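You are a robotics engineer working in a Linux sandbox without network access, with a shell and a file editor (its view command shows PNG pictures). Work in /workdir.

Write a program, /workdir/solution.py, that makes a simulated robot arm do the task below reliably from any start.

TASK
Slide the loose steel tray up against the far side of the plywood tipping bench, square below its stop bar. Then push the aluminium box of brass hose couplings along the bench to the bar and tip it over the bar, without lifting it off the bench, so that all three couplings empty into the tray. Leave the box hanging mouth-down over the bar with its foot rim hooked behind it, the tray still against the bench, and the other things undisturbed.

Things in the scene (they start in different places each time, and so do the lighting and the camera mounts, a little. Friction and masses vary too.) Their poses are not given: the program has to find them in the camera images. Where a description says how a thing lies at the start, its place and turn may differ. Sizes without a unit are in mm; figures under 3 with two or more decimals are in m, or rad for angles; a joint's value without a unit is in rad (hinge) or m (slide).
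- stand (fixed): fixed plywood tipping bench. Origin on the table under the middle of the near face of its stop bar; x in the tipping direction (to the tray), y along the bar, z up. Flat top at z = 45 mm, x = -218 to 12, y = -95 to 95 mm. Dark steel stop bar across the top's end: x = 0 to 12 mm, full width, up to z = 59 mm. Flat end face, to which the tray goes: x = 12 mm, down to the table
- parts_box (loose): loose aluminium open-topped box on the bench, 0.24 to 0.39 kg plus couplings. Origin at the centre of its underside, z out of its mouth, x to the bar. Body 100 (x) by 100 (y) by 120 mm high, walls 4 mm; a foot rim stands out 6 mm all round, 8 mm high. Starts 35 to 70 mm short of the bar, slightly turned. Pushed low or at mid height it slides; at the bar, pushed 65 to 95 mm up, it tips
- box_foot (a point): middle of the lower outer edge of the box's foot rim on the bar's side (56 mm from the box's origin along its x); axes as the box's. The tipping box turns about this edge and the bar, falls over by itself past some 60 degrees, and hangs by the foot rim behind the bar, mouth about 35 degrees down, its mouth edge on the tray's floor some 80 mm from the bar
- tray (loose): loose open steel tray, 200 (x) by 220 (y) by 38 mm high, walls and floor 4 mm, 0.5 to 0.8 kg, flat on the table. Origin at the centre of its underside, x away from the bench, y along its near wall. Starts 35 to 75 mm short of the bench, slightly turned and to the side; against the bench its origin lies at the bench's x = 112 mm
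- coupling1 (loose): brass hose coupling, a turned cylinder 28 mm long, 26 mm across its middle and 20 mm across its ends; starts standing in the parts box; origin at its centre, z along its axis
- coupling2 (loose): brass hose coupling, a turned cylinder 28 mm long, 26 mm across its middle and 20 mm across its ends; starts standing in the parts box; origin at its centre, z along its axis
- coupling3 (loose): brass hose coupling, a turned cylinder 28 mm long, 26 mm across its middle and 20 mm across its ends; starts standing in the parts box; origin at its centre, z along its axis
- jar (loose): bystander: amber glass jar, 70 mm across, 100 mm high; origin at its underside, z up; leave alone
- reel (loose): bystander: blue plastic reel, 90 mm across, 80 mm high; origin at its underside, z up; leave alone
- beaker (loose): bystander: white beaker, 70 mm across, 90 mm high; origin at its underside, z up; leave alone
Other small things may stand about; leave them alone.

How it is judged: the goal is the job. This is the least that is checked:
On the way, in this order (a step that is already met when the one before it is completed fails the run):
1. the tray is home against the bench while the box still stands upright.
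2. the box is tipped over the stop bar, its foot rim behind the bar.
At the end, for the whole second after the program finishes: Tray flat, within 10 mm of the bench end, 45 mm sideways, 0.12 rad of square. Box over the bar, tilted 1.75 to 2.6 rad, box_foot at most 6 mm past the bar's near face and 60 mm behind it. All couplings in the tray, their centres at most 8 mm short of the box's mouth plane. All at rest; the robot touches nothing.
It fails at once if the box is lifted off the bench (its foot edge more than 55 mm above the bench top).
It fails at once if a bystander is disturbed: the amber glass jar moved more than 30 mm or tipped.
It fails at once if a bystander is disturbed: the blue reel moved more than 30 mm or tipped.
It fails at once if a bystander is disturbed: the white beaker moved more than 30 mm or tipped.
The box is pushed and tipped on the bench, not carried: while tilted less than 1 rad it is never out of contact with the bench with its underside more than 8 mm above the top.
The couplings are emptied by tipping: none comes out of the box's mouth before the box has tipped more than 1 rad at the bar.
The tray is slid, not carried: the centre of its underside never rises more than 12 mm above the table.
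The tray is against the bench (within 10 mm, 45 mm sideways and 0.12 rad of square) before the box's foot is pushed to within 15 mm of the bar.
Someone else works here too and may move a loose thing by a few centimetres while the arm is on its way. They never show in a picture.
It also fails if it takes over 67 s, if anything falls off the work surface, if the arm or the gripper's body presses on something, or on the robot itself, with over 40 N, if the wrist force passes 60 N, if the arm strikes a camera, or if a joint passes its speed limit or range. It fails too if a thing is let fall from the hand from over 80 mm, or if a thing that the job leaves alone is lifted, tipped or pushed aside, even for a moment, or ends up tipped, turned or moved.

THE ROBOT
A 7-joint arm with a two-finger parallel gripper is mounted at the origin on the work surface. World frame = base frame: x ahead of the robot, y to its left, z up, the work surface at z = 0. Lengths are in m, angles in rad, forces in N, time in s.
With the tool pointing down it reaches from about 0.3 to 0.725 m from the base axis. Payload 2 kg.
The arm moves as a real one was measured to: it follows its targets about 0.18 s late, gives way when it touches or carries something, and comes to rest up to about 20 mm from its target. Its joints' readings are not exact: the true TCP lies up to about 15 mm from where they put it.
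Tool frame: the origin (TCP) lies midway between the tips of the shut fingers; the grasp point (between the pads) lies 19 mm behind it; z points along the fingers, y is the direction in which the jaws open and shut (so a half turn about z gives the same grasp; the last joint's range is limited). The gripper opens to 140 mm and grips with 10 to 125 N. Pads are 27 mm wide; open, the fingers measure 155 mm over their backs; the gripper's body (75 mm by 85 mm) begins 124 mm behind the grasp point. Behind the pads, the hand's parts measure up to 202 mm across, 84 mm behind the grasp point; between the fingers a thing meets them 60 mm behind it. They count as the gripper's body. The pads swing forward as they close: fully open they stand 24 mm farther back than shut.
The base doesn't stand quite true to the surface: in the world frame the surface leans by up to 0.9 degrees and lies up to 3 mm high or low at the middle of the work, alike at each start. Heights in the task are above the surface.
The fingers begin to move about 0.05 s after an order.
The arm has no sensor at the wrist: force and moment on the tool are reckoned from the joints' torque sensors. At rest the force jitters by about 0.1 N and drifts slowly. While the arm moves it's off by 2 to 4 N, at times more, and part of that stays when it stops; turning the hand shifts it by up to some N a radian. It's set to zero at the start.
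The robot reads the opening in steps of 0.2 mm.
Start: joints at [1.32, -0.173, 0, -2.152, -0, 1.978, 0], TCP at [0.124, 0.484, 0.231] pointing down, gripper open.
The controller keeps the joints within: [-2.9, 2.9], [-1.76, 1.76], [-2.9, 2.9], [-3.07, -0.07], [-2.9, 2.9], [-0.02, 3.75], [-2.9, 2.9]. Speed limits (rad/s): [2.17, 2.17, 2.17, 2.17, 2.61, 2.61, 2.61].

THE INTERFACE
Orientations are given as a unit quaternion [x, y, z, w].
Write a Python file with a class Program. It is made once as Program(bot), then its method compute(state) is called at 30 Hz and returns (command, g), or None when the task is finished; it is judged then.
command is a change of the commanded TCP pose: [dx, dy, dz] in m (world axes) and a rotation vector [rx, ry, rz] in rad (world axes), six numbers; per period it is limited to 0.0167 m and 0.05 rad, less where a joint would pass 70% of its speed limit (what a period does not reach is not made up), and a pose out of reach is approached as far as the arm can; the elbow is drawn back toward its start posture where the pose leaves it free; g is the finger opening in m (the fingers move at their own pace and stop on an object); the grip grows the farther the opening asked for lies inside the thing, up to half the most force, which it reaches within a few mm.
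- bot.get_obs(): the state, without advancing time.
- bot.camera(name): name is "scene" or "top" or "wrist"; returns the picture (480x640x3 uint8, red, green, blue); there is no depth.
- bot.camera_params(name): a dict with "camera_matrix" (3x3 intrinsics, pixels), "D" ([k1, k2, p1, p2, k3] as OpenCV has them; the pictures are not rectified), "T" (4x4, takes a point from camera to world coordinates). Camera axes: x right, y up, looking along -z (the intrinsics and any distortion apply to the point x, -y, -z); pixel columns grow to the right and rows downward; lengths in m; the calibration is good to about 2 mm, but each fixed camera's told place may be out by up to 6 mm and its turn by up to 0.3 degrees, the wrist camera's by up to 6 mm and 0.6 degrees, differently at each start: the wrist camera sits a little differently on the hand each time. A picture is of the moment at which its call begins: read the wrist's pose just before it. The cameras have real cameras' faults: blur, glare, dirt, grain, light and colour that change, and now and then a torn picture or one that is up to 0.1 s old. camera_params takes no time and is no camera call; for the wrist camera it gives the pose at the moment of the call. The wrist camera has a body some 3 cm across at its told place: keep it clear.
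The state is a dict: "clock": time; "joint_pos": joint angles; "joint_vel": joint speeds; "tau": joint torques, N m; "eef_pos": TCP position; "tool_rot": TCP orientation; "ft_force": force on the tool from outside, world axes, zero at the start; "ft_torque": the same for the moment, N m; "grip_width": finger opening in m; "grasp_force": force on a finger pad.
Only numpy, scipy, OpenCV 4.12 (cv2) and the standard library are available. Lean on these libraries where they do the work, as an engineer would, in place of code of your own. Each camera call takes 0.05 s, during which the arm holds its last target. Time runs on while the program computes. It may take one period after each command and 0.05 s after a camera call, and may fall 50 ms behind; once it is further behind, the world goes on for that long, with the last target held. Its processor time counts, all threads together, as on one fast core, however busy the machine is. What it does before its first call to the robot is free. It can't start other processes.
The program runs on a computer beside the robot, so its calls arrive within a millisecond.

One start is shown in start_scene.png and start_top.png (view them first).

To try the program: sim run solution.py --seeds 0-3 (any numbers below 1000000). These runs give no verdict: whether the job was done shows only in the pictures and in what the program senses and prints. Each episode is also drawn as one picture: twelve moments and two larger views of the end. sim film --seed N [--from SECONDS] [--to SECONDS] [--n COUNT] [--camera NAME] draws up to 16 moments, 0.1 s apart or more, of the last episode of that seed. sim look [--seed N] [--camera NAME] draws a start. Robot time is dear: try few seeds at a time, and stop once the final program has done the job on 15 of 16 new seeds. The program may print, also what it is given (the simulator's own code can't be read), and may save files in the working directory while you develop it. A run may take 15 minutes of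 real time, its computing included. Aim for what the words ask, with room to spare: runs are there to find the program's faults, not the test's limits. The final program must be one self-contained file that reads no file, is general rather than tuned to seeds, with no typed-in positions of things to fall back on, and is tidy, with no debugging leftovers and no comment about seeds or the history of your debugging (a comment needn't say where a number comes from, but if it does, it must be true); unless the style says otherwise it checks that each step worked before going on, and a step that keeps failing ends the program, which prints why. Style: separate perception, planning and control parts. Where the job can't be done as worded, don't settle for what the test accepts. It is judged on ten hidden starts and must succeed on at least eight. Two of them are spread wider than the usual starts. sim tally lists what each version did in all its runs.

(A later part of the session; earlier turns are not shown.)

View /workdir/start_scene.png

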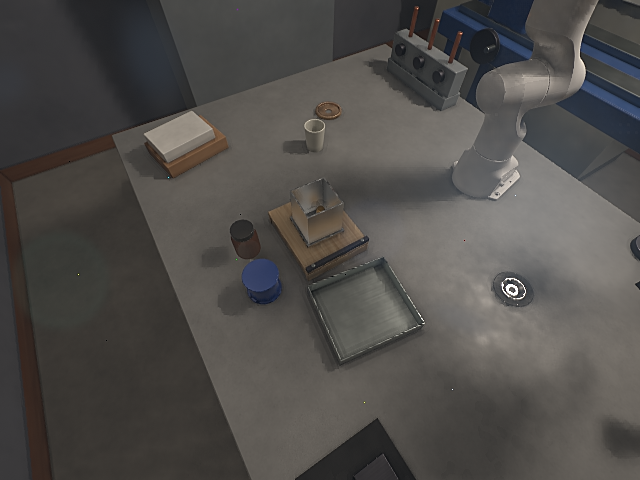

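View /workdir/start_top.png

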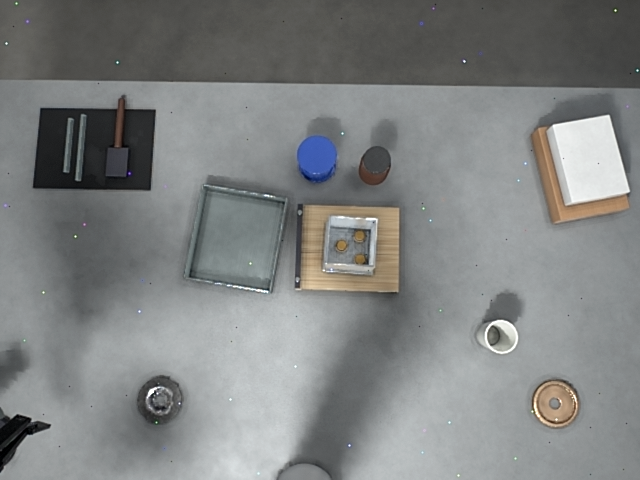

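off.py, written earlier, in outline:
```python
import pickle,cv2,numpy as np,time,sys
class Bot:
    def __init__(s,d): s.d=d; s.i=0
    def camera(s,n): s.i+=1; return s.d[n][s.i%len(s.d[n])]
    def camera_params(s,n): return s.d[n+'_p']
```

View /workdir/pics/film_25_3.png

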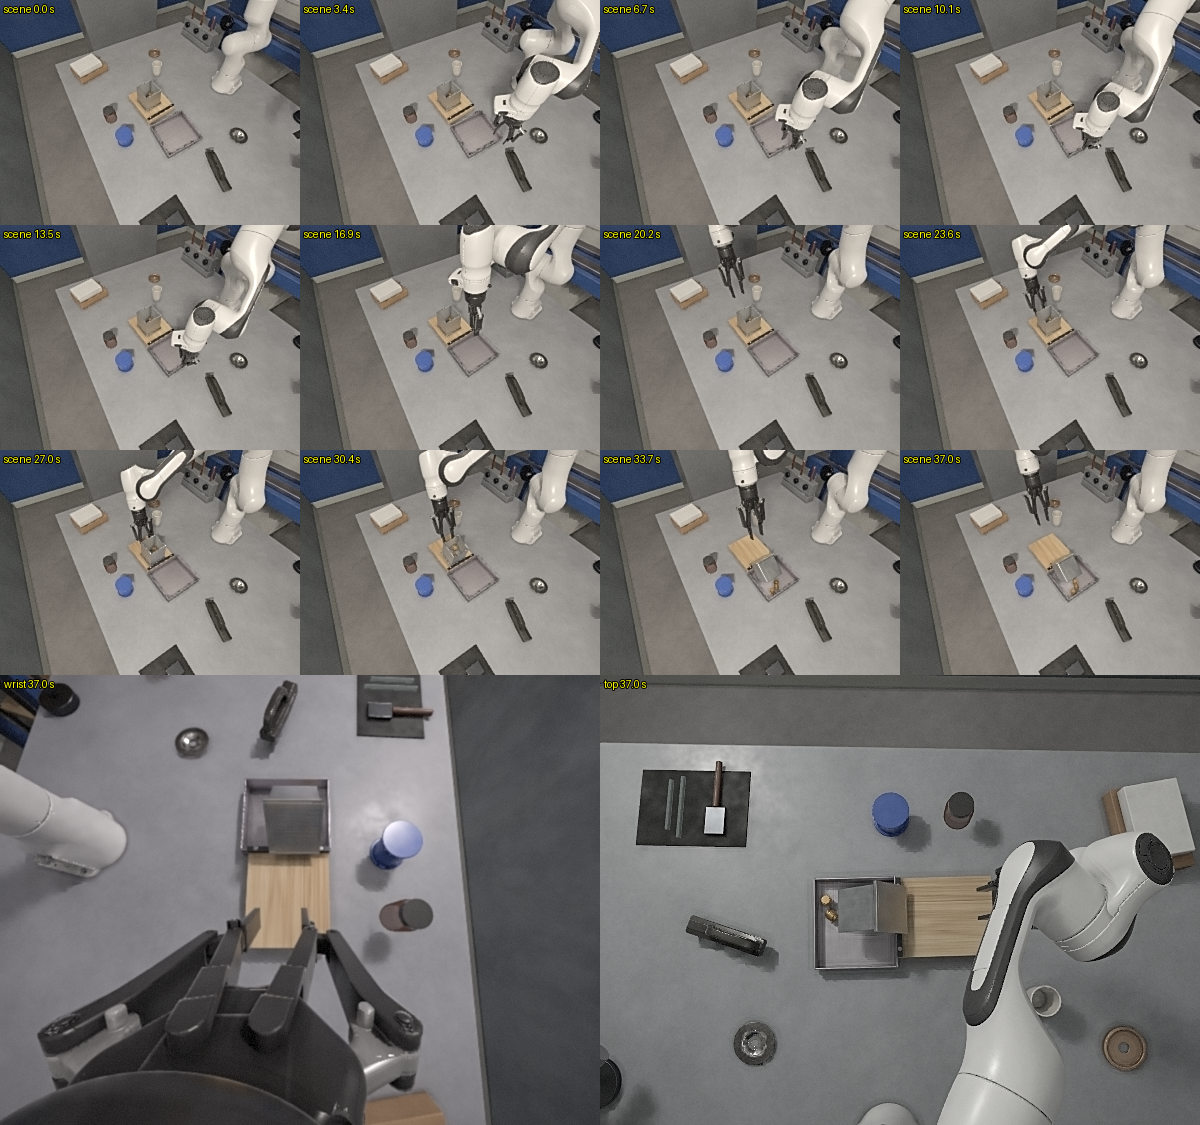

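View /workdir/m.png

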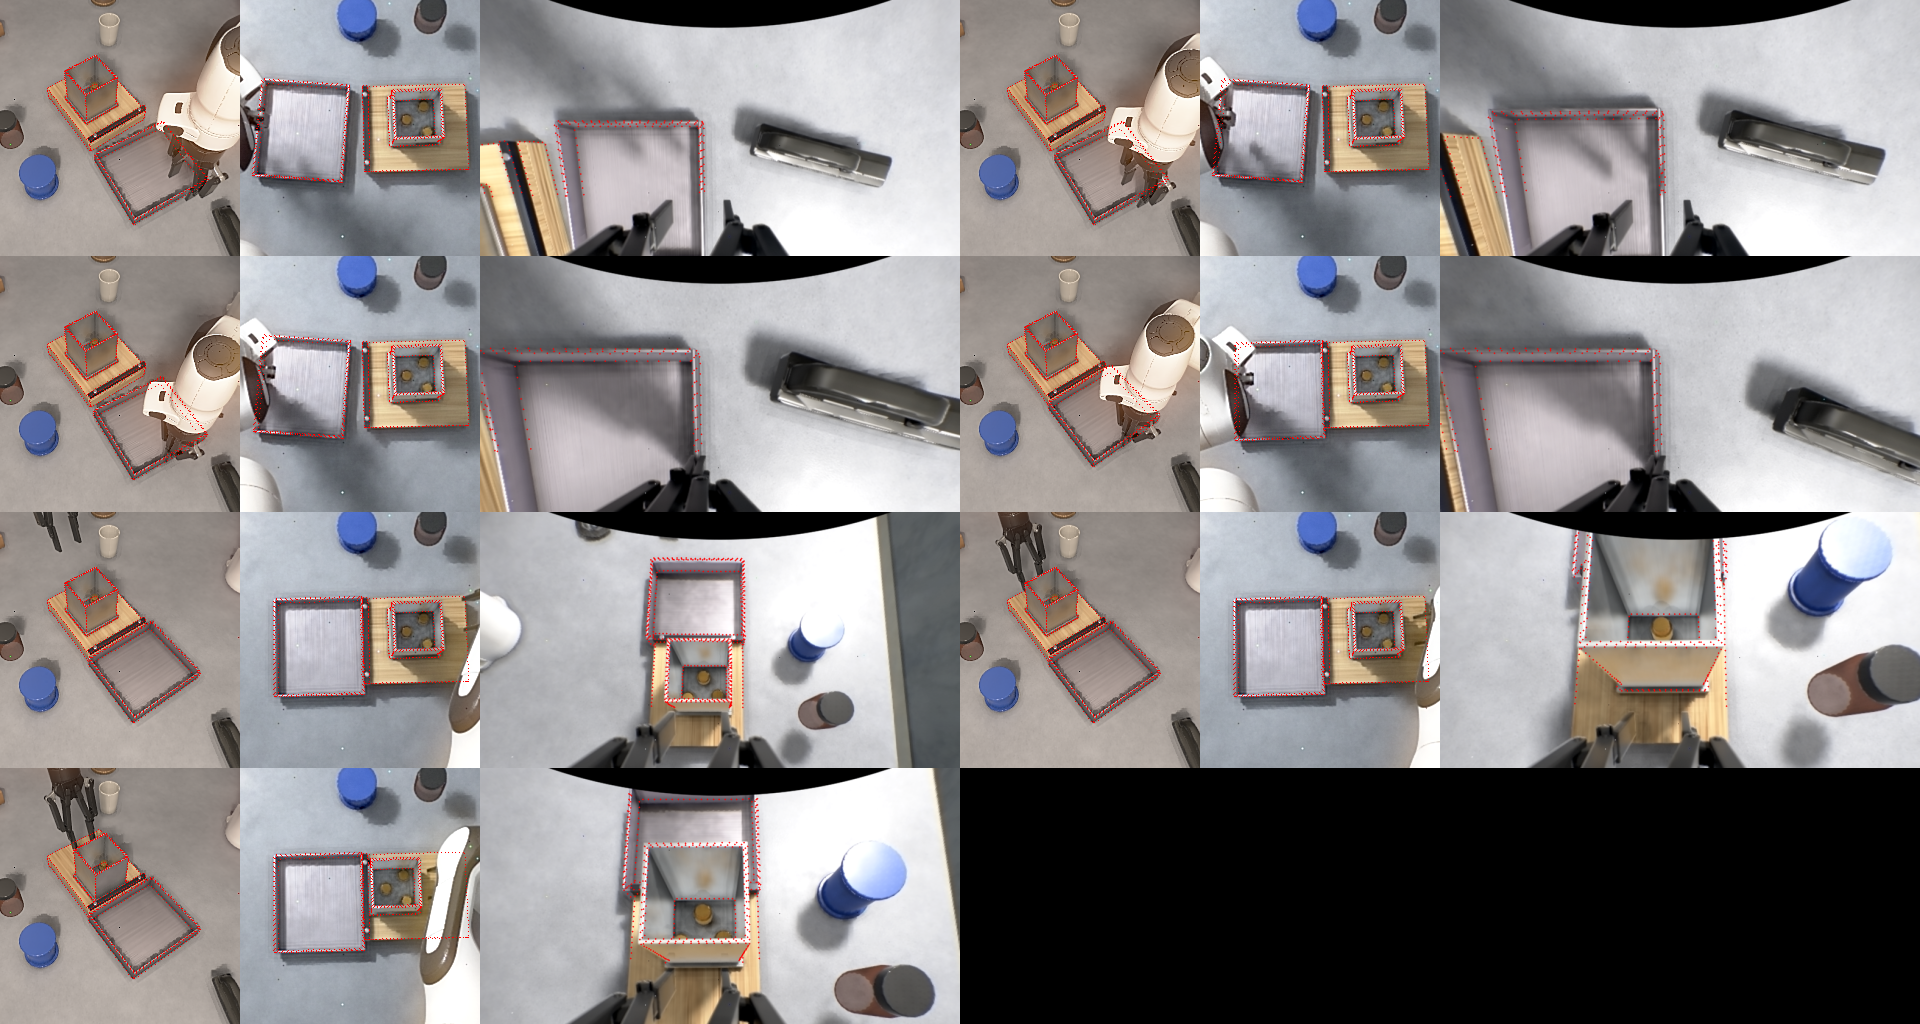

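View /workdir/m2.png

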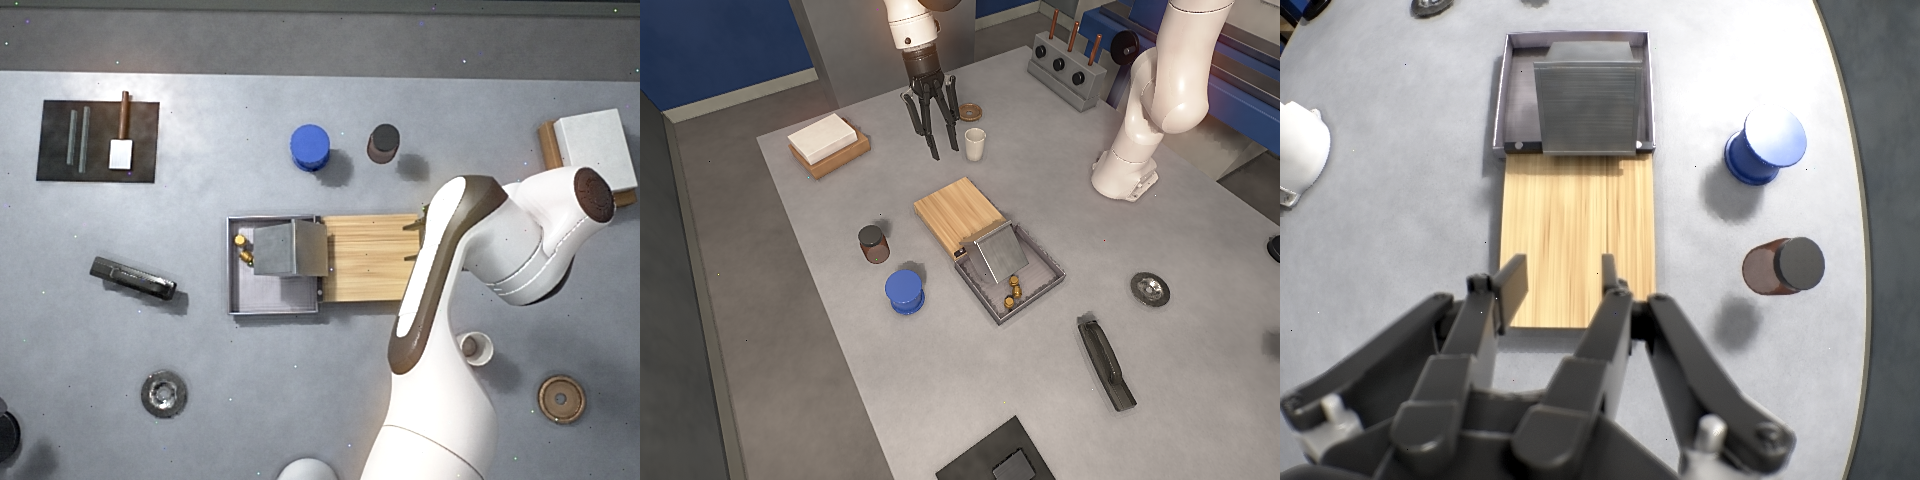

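```bash
cd /workdir; cat > clr.py <<'E'
from off import *
for i in range(24):
    sc=Scene(Bot(pickle.load(open(f'data/s{i}.pkl','rb')))); sc.survey(); v=sc._fixed_views()[0]
    x,y=np.meshgrid(np.arange(-.4,.4,.002),np.arange(-.4,.3,.002))
    w=-v.sample(warmth(v),np.dstack([x,y,x*0+.08])); w=cv2.GaussianBlur(np.minimum(w,w.max()*.5),(0,0),12)
    k=w.argmax(); c=np.array([x.flat[k],y.flat[k],0])
    def cl(T):
        p=np.abs(apply(np.linalg.inv(T),c)[:2])-[.1,.11]; return 1e3*(np.linalg.norm(np.maximum(p,0))-.045)
    a=np.r_[sc.tray[:2,3],yaw_of(sc.tray)]; b=np.array([.127,0,0])
    path=[a+(b-a)*t for t in np.linspace(0,1,20)]+[np.array([.112,0,0])]
    cs=[cl(pose(p[0],p[1],0,p[2])) for p in path]
    print(i,np.round(c[:2]*1e3),'start %.0f home %.0f min %.0f'%(cs[0],cs[-1],min(cs)))
d=pickle.load(open('data/run3.pkl','rb'))
print([(round(l['clock'],1),round(l['grasp_force'],1)) for l in d['log'][::8] if 9.5<l['clock']<15])
q=np.array([l['joint_pos'] for l in d['log']]);print(q.min(0),q.max(0))
E
python3 clr.py
```

```text
0 [ 184. -236.] start 98 home 81 min 81
1 [ -68. -174.] start 96 home 57 min 57
2 [  34. -256.] start 127 home 101 min 101
3 [  18. -244.] start 100 home 89 min 89
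4 [ 160. -178.] start 19 home 23 min 19
5 [  54. -192.] start 44 home 37 min 37
6 [ 162. -174.] start 27 home 19 min 19
7 [  24. -142.] start 15 home -13 min -13
8 [-184. -184.] start 228 home 165 min 165
9 [ -18. -174.] start 85 home 26 min 26
10 [ 192. -206.] start 39 home 51 min 39
11 [ 170. -190.] start 50 home 35 min 35
12 [ -64. -228.] start 120 home 95 min 95
13 [ -14. -284.] start 170 home 131 min 131
14 [  36. -318.] start 163 home 163 min 161
15 [  -4. -282.] start 132 home 128 min 128
16 [ 208. -216.] start 45 home 61 min 45
17 [ 232. -206.] start 49 home 53 min 49
18 [  14. -210.] start 81 home 55 min 55
19 [  42. -176.] start 30 home 21 min 21
20 [ -18. -300.] start 143 home 147 min 143
21 [  84. -150.] start 23 home -5 min -5
22 [ -60. -214.] start 136 home 81 min 81
23 [  18. -170.] start 50 home 15 min 15
[(9.7, 0.0), (10.0, 0.0), (10.3, 48.3), (10.5, 48.3), (11.2, 48.3), (11.4, 48.4), (11.7, 48.5), (12.0, 48.2), (12.2, 48.2), (12.5, 48.2), (12.8, 48.6), (13.0, 48.6), (13.3, 48.6), (13.6, 48.7), (14.2, 0.0), (14.4, 0.0), (14.7, 0.0), (15.0, 0.0)]
[-5.59121988e-01 -2.17398952e-01 -3.16025454e-01 -2.34722249e+00
 -4.05375970e-02  1.62833590e+00 -3.61804948e-06] [ 1.32000255  0.39287908  0.12291405 -1.57876547  0.38382593  2.46817886
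  1.17291287]
```

```bash
cd /workdir; cat > clr.py <<'E'
from off import *
def ring(r,z,n=24):
    a=np.linspace(0,2*np.pi,n+1); p=[(r*np.cos(t),r*np.sin(t),z) for t in a]; return list(zip(p,p[1:]))
REEL=Model([(1,ring(.045,.08)),(.5,ring(.045,0))],[((-.03,-.03,0),(.03,.03,.079))],.006)
ims=[]
for i in range(24):
    sc=Scene(Bot(pickle.load(open(f'data/s{i}.pkl','rb')))); sc.survey(); vs=sc._fixed_views(); v=vs[0]
    x,y=np.meshgrid(np.arange(-.4,.4,.002),np.arange(-.4,.3,.002))
    w=-v.sample(warmth(v),np.dstack([x,y,x*0+.08])); w=cv2.GaussianBlur(np.minimum(w,w.max()*.5),(0,0),12)
    k=w.argmax(); c0=np.array([x.flat[k],y.flat[k],0])
    F=locate(vs,alone(REEL),pose(*c0),(.03,.03,0),0); c=F.pose[:3,3]
    def cl(T):
        p=np.abs(apply(np.linalg.inv(T),c)[:2])-[.1,.11]; return 1e3*(np.linalg.norm(np.maximum(p,0))-.045)
    a=np.r_[sc.tray[:2,3],yaw_of(sc.tray)]; b=np.array([.127,0,0])
    path=[a+(b-a)*t for t in np.linspace(0,1,20)]+[np.array([.112,0,0])]
    cs=[cl(pose(p[0],p[1],0,p[2])) for p in path]
    print(i,np.round(c0[:2]*1e3),np.round(c[:2]*1e3),round(F.quality,2),'tray',np.round(a,3),'start %.0f home %.0f min %.0f'%(cs[0],cs[-1],min(cs)))
    if i in(7,21,4,23): ims.append(np.hstack([draw(v,[(REEL,F.pose),(TRAY,pose(.112))],half=(100,80),k=2.3,c=(.03,-.08,.04)) for v in vs]))
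cv2.imwrite('m.png',np.vstack([np.hstack(ims[:2]),np.hstack(ims[2:])]))
E
python3 clr.py
```

View /workdir/m.png

```text
0 [ 184. -236.] [ 190. -246.] 0.76 tray [0.181 0.017 0.068] start 108 home 91 min 91
1 [ -68. -174.] [ -69. -183.] 0.78 tray [ 0.16  -0.002 -0.028] start 101 home 64 min 64
2 [  34. -256.] [  38. -264.] 0.76 tray [ 0.173  0.01  -0.128] start 134 home 109 min 109
3 [  18. -244.] [  21. -254.] 0.84 tray [ 0.152 -0.002 -0.096] start 109 home 99 min 99
4 [ 160. -178.] [ 166. -191.] 0.79 tray [ 0.172 -0.005 -0.096] start 32 home 36 min 32
5 [  54. -192.] [  57. -204.] 0.72 tray [ 0.151 -0.005 -0.132] start 56 home 49 min 49
6 [ 162. -174.] [ 164. -183.] 0.65 tray [ 0.187  0.007 -0.044] start 36 home 28 min 28
7 [  24. -142.] [  36. -173.] 0.84 tray [0.16  0.014 0.1  ] start 32 home 18 min 18
8 [-184. -184.] [-186. -193.] 0.83 tray [ 0.182 -0.004 -0.036] start 233 home 170 min 170
9 [ -18. -174.] [ -18. -185.] 0.77 tray [0.177 0.017 0.124] start 91 home 36 min 36
10 [ 192. -206.] [ 199. -219.] 0.82 tray [ 0.168 -0.014  0.108] start 53 home 64 min 53
11 [ 170. -190.] [ 173. -196.] 0.82 tray [ 0.153  0.018 -0.108] start 56 home 41 min 41
12 [ -64. -228.] [ -61. -239.] 0.8 tray [ 0.162 -0.01  -0.108] start 127 home 104 min 104
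13 [ -14. -284.] [  -9. -294.] 0.77 tray [ 0.152  0.019 -0.144] start 179 home 141 min 141
14 [  36. -318.] [  31. -327.] 0.7 tray [0.173 0.002 0.068] start 173 home 172 min 171
15 [  -4. -282.] [  -0. -292.] 0.82 tray [ 0.17  -0.014 -0.044] start 140 home 138 min 138
16 [ 208. -216.] [ 208. -226.] 0.65 tray [ 0.171 -0.019  0.104] start 55 home 71 min 55
17 [ 232. -206.] [ 235. -214.] 0.8 tray [ 0.156 -0.004  0.032] start 57 home 62 min 57
18 [  14. -210.] [  17. -220.] 0.84 tray [0.186 0.005 0.028] start 88 home 65 min 65
19 [  42. -176.] [  45. -185.] 0.8 tray [0.16  0.008 0.012] start 39 home 30 min 30
20 [ -18. -300.] [ -21. -313.] 0.84 tray [ 0.164 -0.017  0.144] start 156 home 161 min 156
21 [  84. -150.] [  92. -165.] 0.77 tray [ 0.174  0.019 -0.112] start 37 home 10 min 10
22 [ -60. -214.] [ -58. -228.] 0.81 tray [0.168 0.02  0.104] start 144 home 93 min 93
23 [  18. -170.] [  21. -179.] 0.82 tray [ 0.174  0.014 -0.084] start 57 home 24 min 24
```

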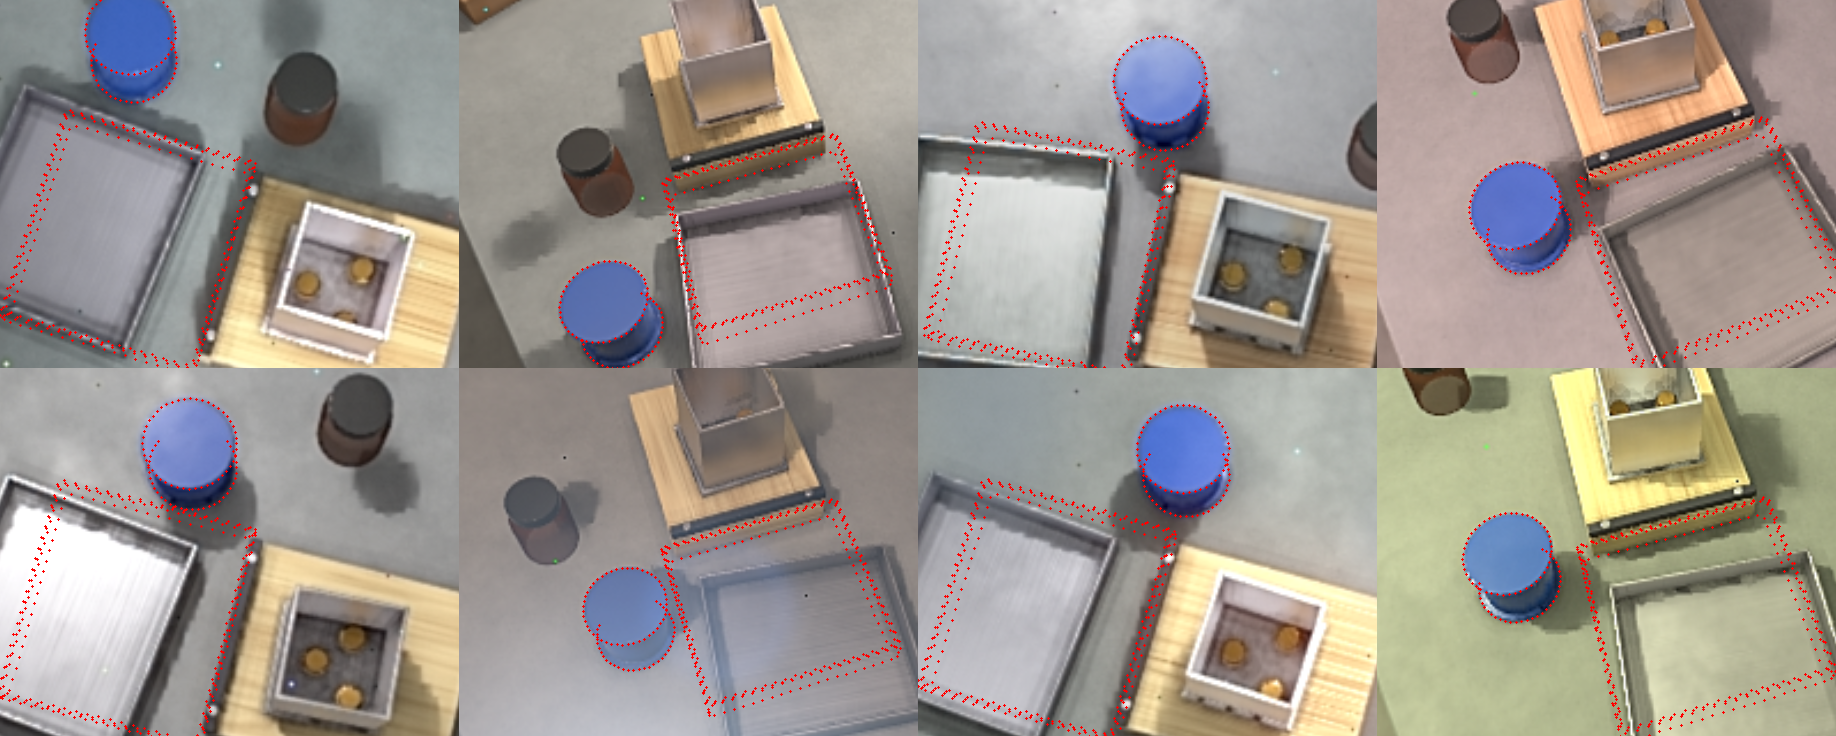

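```bash
cd /workdir; cat > clr.py <<'E'
from off import *
def ring(r,z,n=24):
    a=np.linspace(0,2*np.pi,n+1); p=[(r*np.cos(t),r*np.sin(t),z) for t in a]; return list(zip(p,p[1:]))
def cyl(rt,rb,h): return Model([(1,ring(rt,h)),(.5,ring(rb,0))],[((-.7*rb,-.7*rb,0),(.7*rb,.7*rb,h-.001))],.008)
S=[]
for i in range(24):
    sc=Scene(Bot(pickle.load(open(f'data/s{i}.pkl','rb')))); sc.survey(); S.append((sc,sc._fixed_views()))
for nm,h,c,rs in(('jar',.1,(-.1,-.25,0),[(.035,.035),(.033,.035),(.031,.035),(.029,.035)]),('beaker',.09,(-.35,.15,0),[(.035,.035),(.035,.028),(.033,.025)])):
  for rt,rb in rs:
    print(nm,rt,rb,np.round([locate(vs,alone(cyl(rt,rb,h)),pose(*c),(.25,.15,0),0,[*alone(BENCH),(TRAY,sc.tray),(BOX,sc.box)]).quality for sc,vs in S],2))
for nm,M in(('reel',cyl(.045,.045,.08)),('jar',cyl(.032,.035,.1)),('beaker',cyl(.035,.028,.09))):
  for side in(-1,1):
    r=[locate(vs,alone(M),pose(.15,side*.18),(.2,.06,0),0,[*alone(BENCH),(TRAY,sc.tray),(BOX,sc.box)]) for sc,vs in S]
    print(nm,side,' '.join('%.2f(%d,%d)'%(f.quality,*f.pose[:2,3]*1e3) for f in r))
E
python3 clr.py
```

```text
jar 0.035 0.035 [0.57 0.54 0.49 0.62 0.54 0.51 0.51 0.57 0.34 0.57 0.55 0.58 0.52 0.56
 0.53 0.55 0.49 0.59 0.55 0.53 0.61 0.61 0.58 0.49]
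jar 0.033 0.035 [0.72 0.7  0.63 0.79 0.68 0.64 0.61 0.74 0.31 0.69 0.7  0.71 0.65 0.73
 0.65 0.73 0.67 0.73 0.72 0.67 0.76 0.73 0.77 0.66]
jar 0.031 0.035 [0.79 0.85 0.7  0.85 0.8  0.73 0.77 0.88 0.29 0.79 0.82 0.89 0.78 0.8
 0.75 0.84 0.73 0.85 0.85 0.77 0.86 0.81 0.86 0.86]
jar 0.029 0.035 [0.74 0.81 0.66 0.83 0.82 0.71 0.74 0.89 0.29 0.77 0.8  0.89 0.83 0.73
 0.74 0.83 0.7  0.78 0.85 0.8  0.86 0.82 0.86 0.95]
beaker 0.035 0.035 [0.69 0.26 0.54 0.76 0.68 0.66 0.6  0.72 0.32 0.63 0.57 0.43 0.61 0.72
 0.7  0.62 0.49 0.75 0.56 0.62 0.59 0.72 0.76 0.71]
beaker 0.035 0.028 [0.74 0.26 0.6  0.79 0.68 0.74 0.62 0.78 0.3  0.71 0.64 0.47 0.67 0.78
 0.71 0.63 0.57 0.81 0.62 0.7  0.67 0.75 0.84 0.76]
beaker 0.033 0.025 [0.72 0.29 0.61 0.83 0.71 0.75 0.62 0.77 0.25 0.64 0.61 0.54 0.68 0.75
 0.66 0.63 0.63 0.82 0.54 0.69 0.68 0.75 0.79 0.68]
reel -1 0.78(189,-245) 0.25(-53,-187) 0.18(28,-242) 0.41(19,-246) 0.83(165,-191) 0.74(56,-204) 0.67(163,-183) 0.89(35,-173) 0.18(107,-164) 0.80(-18,-185) 0.86(198,-218) 0.85(173,-196) 0.54(-56,-239) 0.10(117,-139) 0.09(154,-240) 0.17(343,-117) 0.67(208,-226) 0.82(235,-214) 0.89(16,-220) 0.83(45,-185) 0.16(211,-176) 0.80(91,-164) 0.78(-56,-227) 0.84(21,-179)
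reel 1 0.14(335,150) 0.16(331,238) 0.10(-50,139) 0.14(69,184) 0.11(189,160) 0.14(347,196) 0.08(217,158) 0.12(164,206) 0.16(195,241) 0.10(181,177) 0.10(151,134) 0.19(353,207) 0.12(110,152) 0.11(-48,130) 0.10(173,173) 0.12(-34,137) 0.11(-37,138) 0.11(151,147) 0.11(168,154) 0.14(213,163) 0.19(325,244) 0.17(137,179) 0.13(154,206) 0.15(205,168)
jar -1 0.28(193,-232) 0.28(-55,-174) 0.23(40,-246) 0.30(31,-241) 0.76(-15,-181) 0.28(58,-210) 0.71(19,-193) 0.32(35,-180) 0.16(202,-221) 0.28(-16,-197) 0.30(-22,-149) 0.35(178,-181) 0.28(-54,-225) 0.17(348,-132) 0.15(134,-126) 0.20(339,-117) 0.73(-54,-196) 0.81(10,-183) 0.36(21,-228) 0.30(46,-196) 0.13(13,-141) 0.72(-56,-236) 0.34(-56,-238) 0.34(18,-184)
jar 1 0.14(326,138) 0.21(344,228) 0.09(193,149) 0.17(345,219) 0.11(-49,134) 0.16(295,223) 0.12(159,149) 0.18(-54,170) 0.18(220,232) 0.12(344,235) 0.09(181,133) 0.17(141,156) 0.13(165,151) 0.10(209,151) 0.12(-47,130) 0.12(-25,143) 0.10(135,126) 0.11(11,146) 0.10(250,241) 0.10(146,152) 0.19(318,246) 0.19(-45,154) 0.18(321,244) 0.15(173,186)
beaker -1 0.26(181,-246) 0.28(-56,-177) 0.19(43,-246) 0.30(23,-243) 0.54(-14,-179) 0.27(57,-213) 0.48(17,-191) 0.34(39,-182) 0.20(279,-200) 0.27(-16,-195) 0.29(201,-227) 0.31(175,-184) 0.29(-49,-227) 0.17(346,-136) 0.08(135,-132) 0.16(335,-125) 0.48(-52,-195) 0.60(11,-180) 0.34(16,-227) 0.30(44,-194) 0.10(-1,-145) 0.51(-56,-234) 0.36(-56,-215) 0.36(20,-186)
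beaker 1 0.18(312,136) 0.20(345,230) 0.11(212,143) 0.22(352,218) 0.10(152,136) 0.17(317,218) 0.10(204,150) 0.14(-9,136) 0.18(213,228) 0.12(347,245) 0.11(171,137) 0.16(131,148) 0.10(183,133) 0.09(203,150) 0.14(-45,126) 0.13(-23,144) 0.10(160,130) 0.10(182,163) 0.10(152,155) 0.12(146,154) 0.20(313,245) 0.15(130,184) 0.15(319,246) 0.16(-47,135)
```

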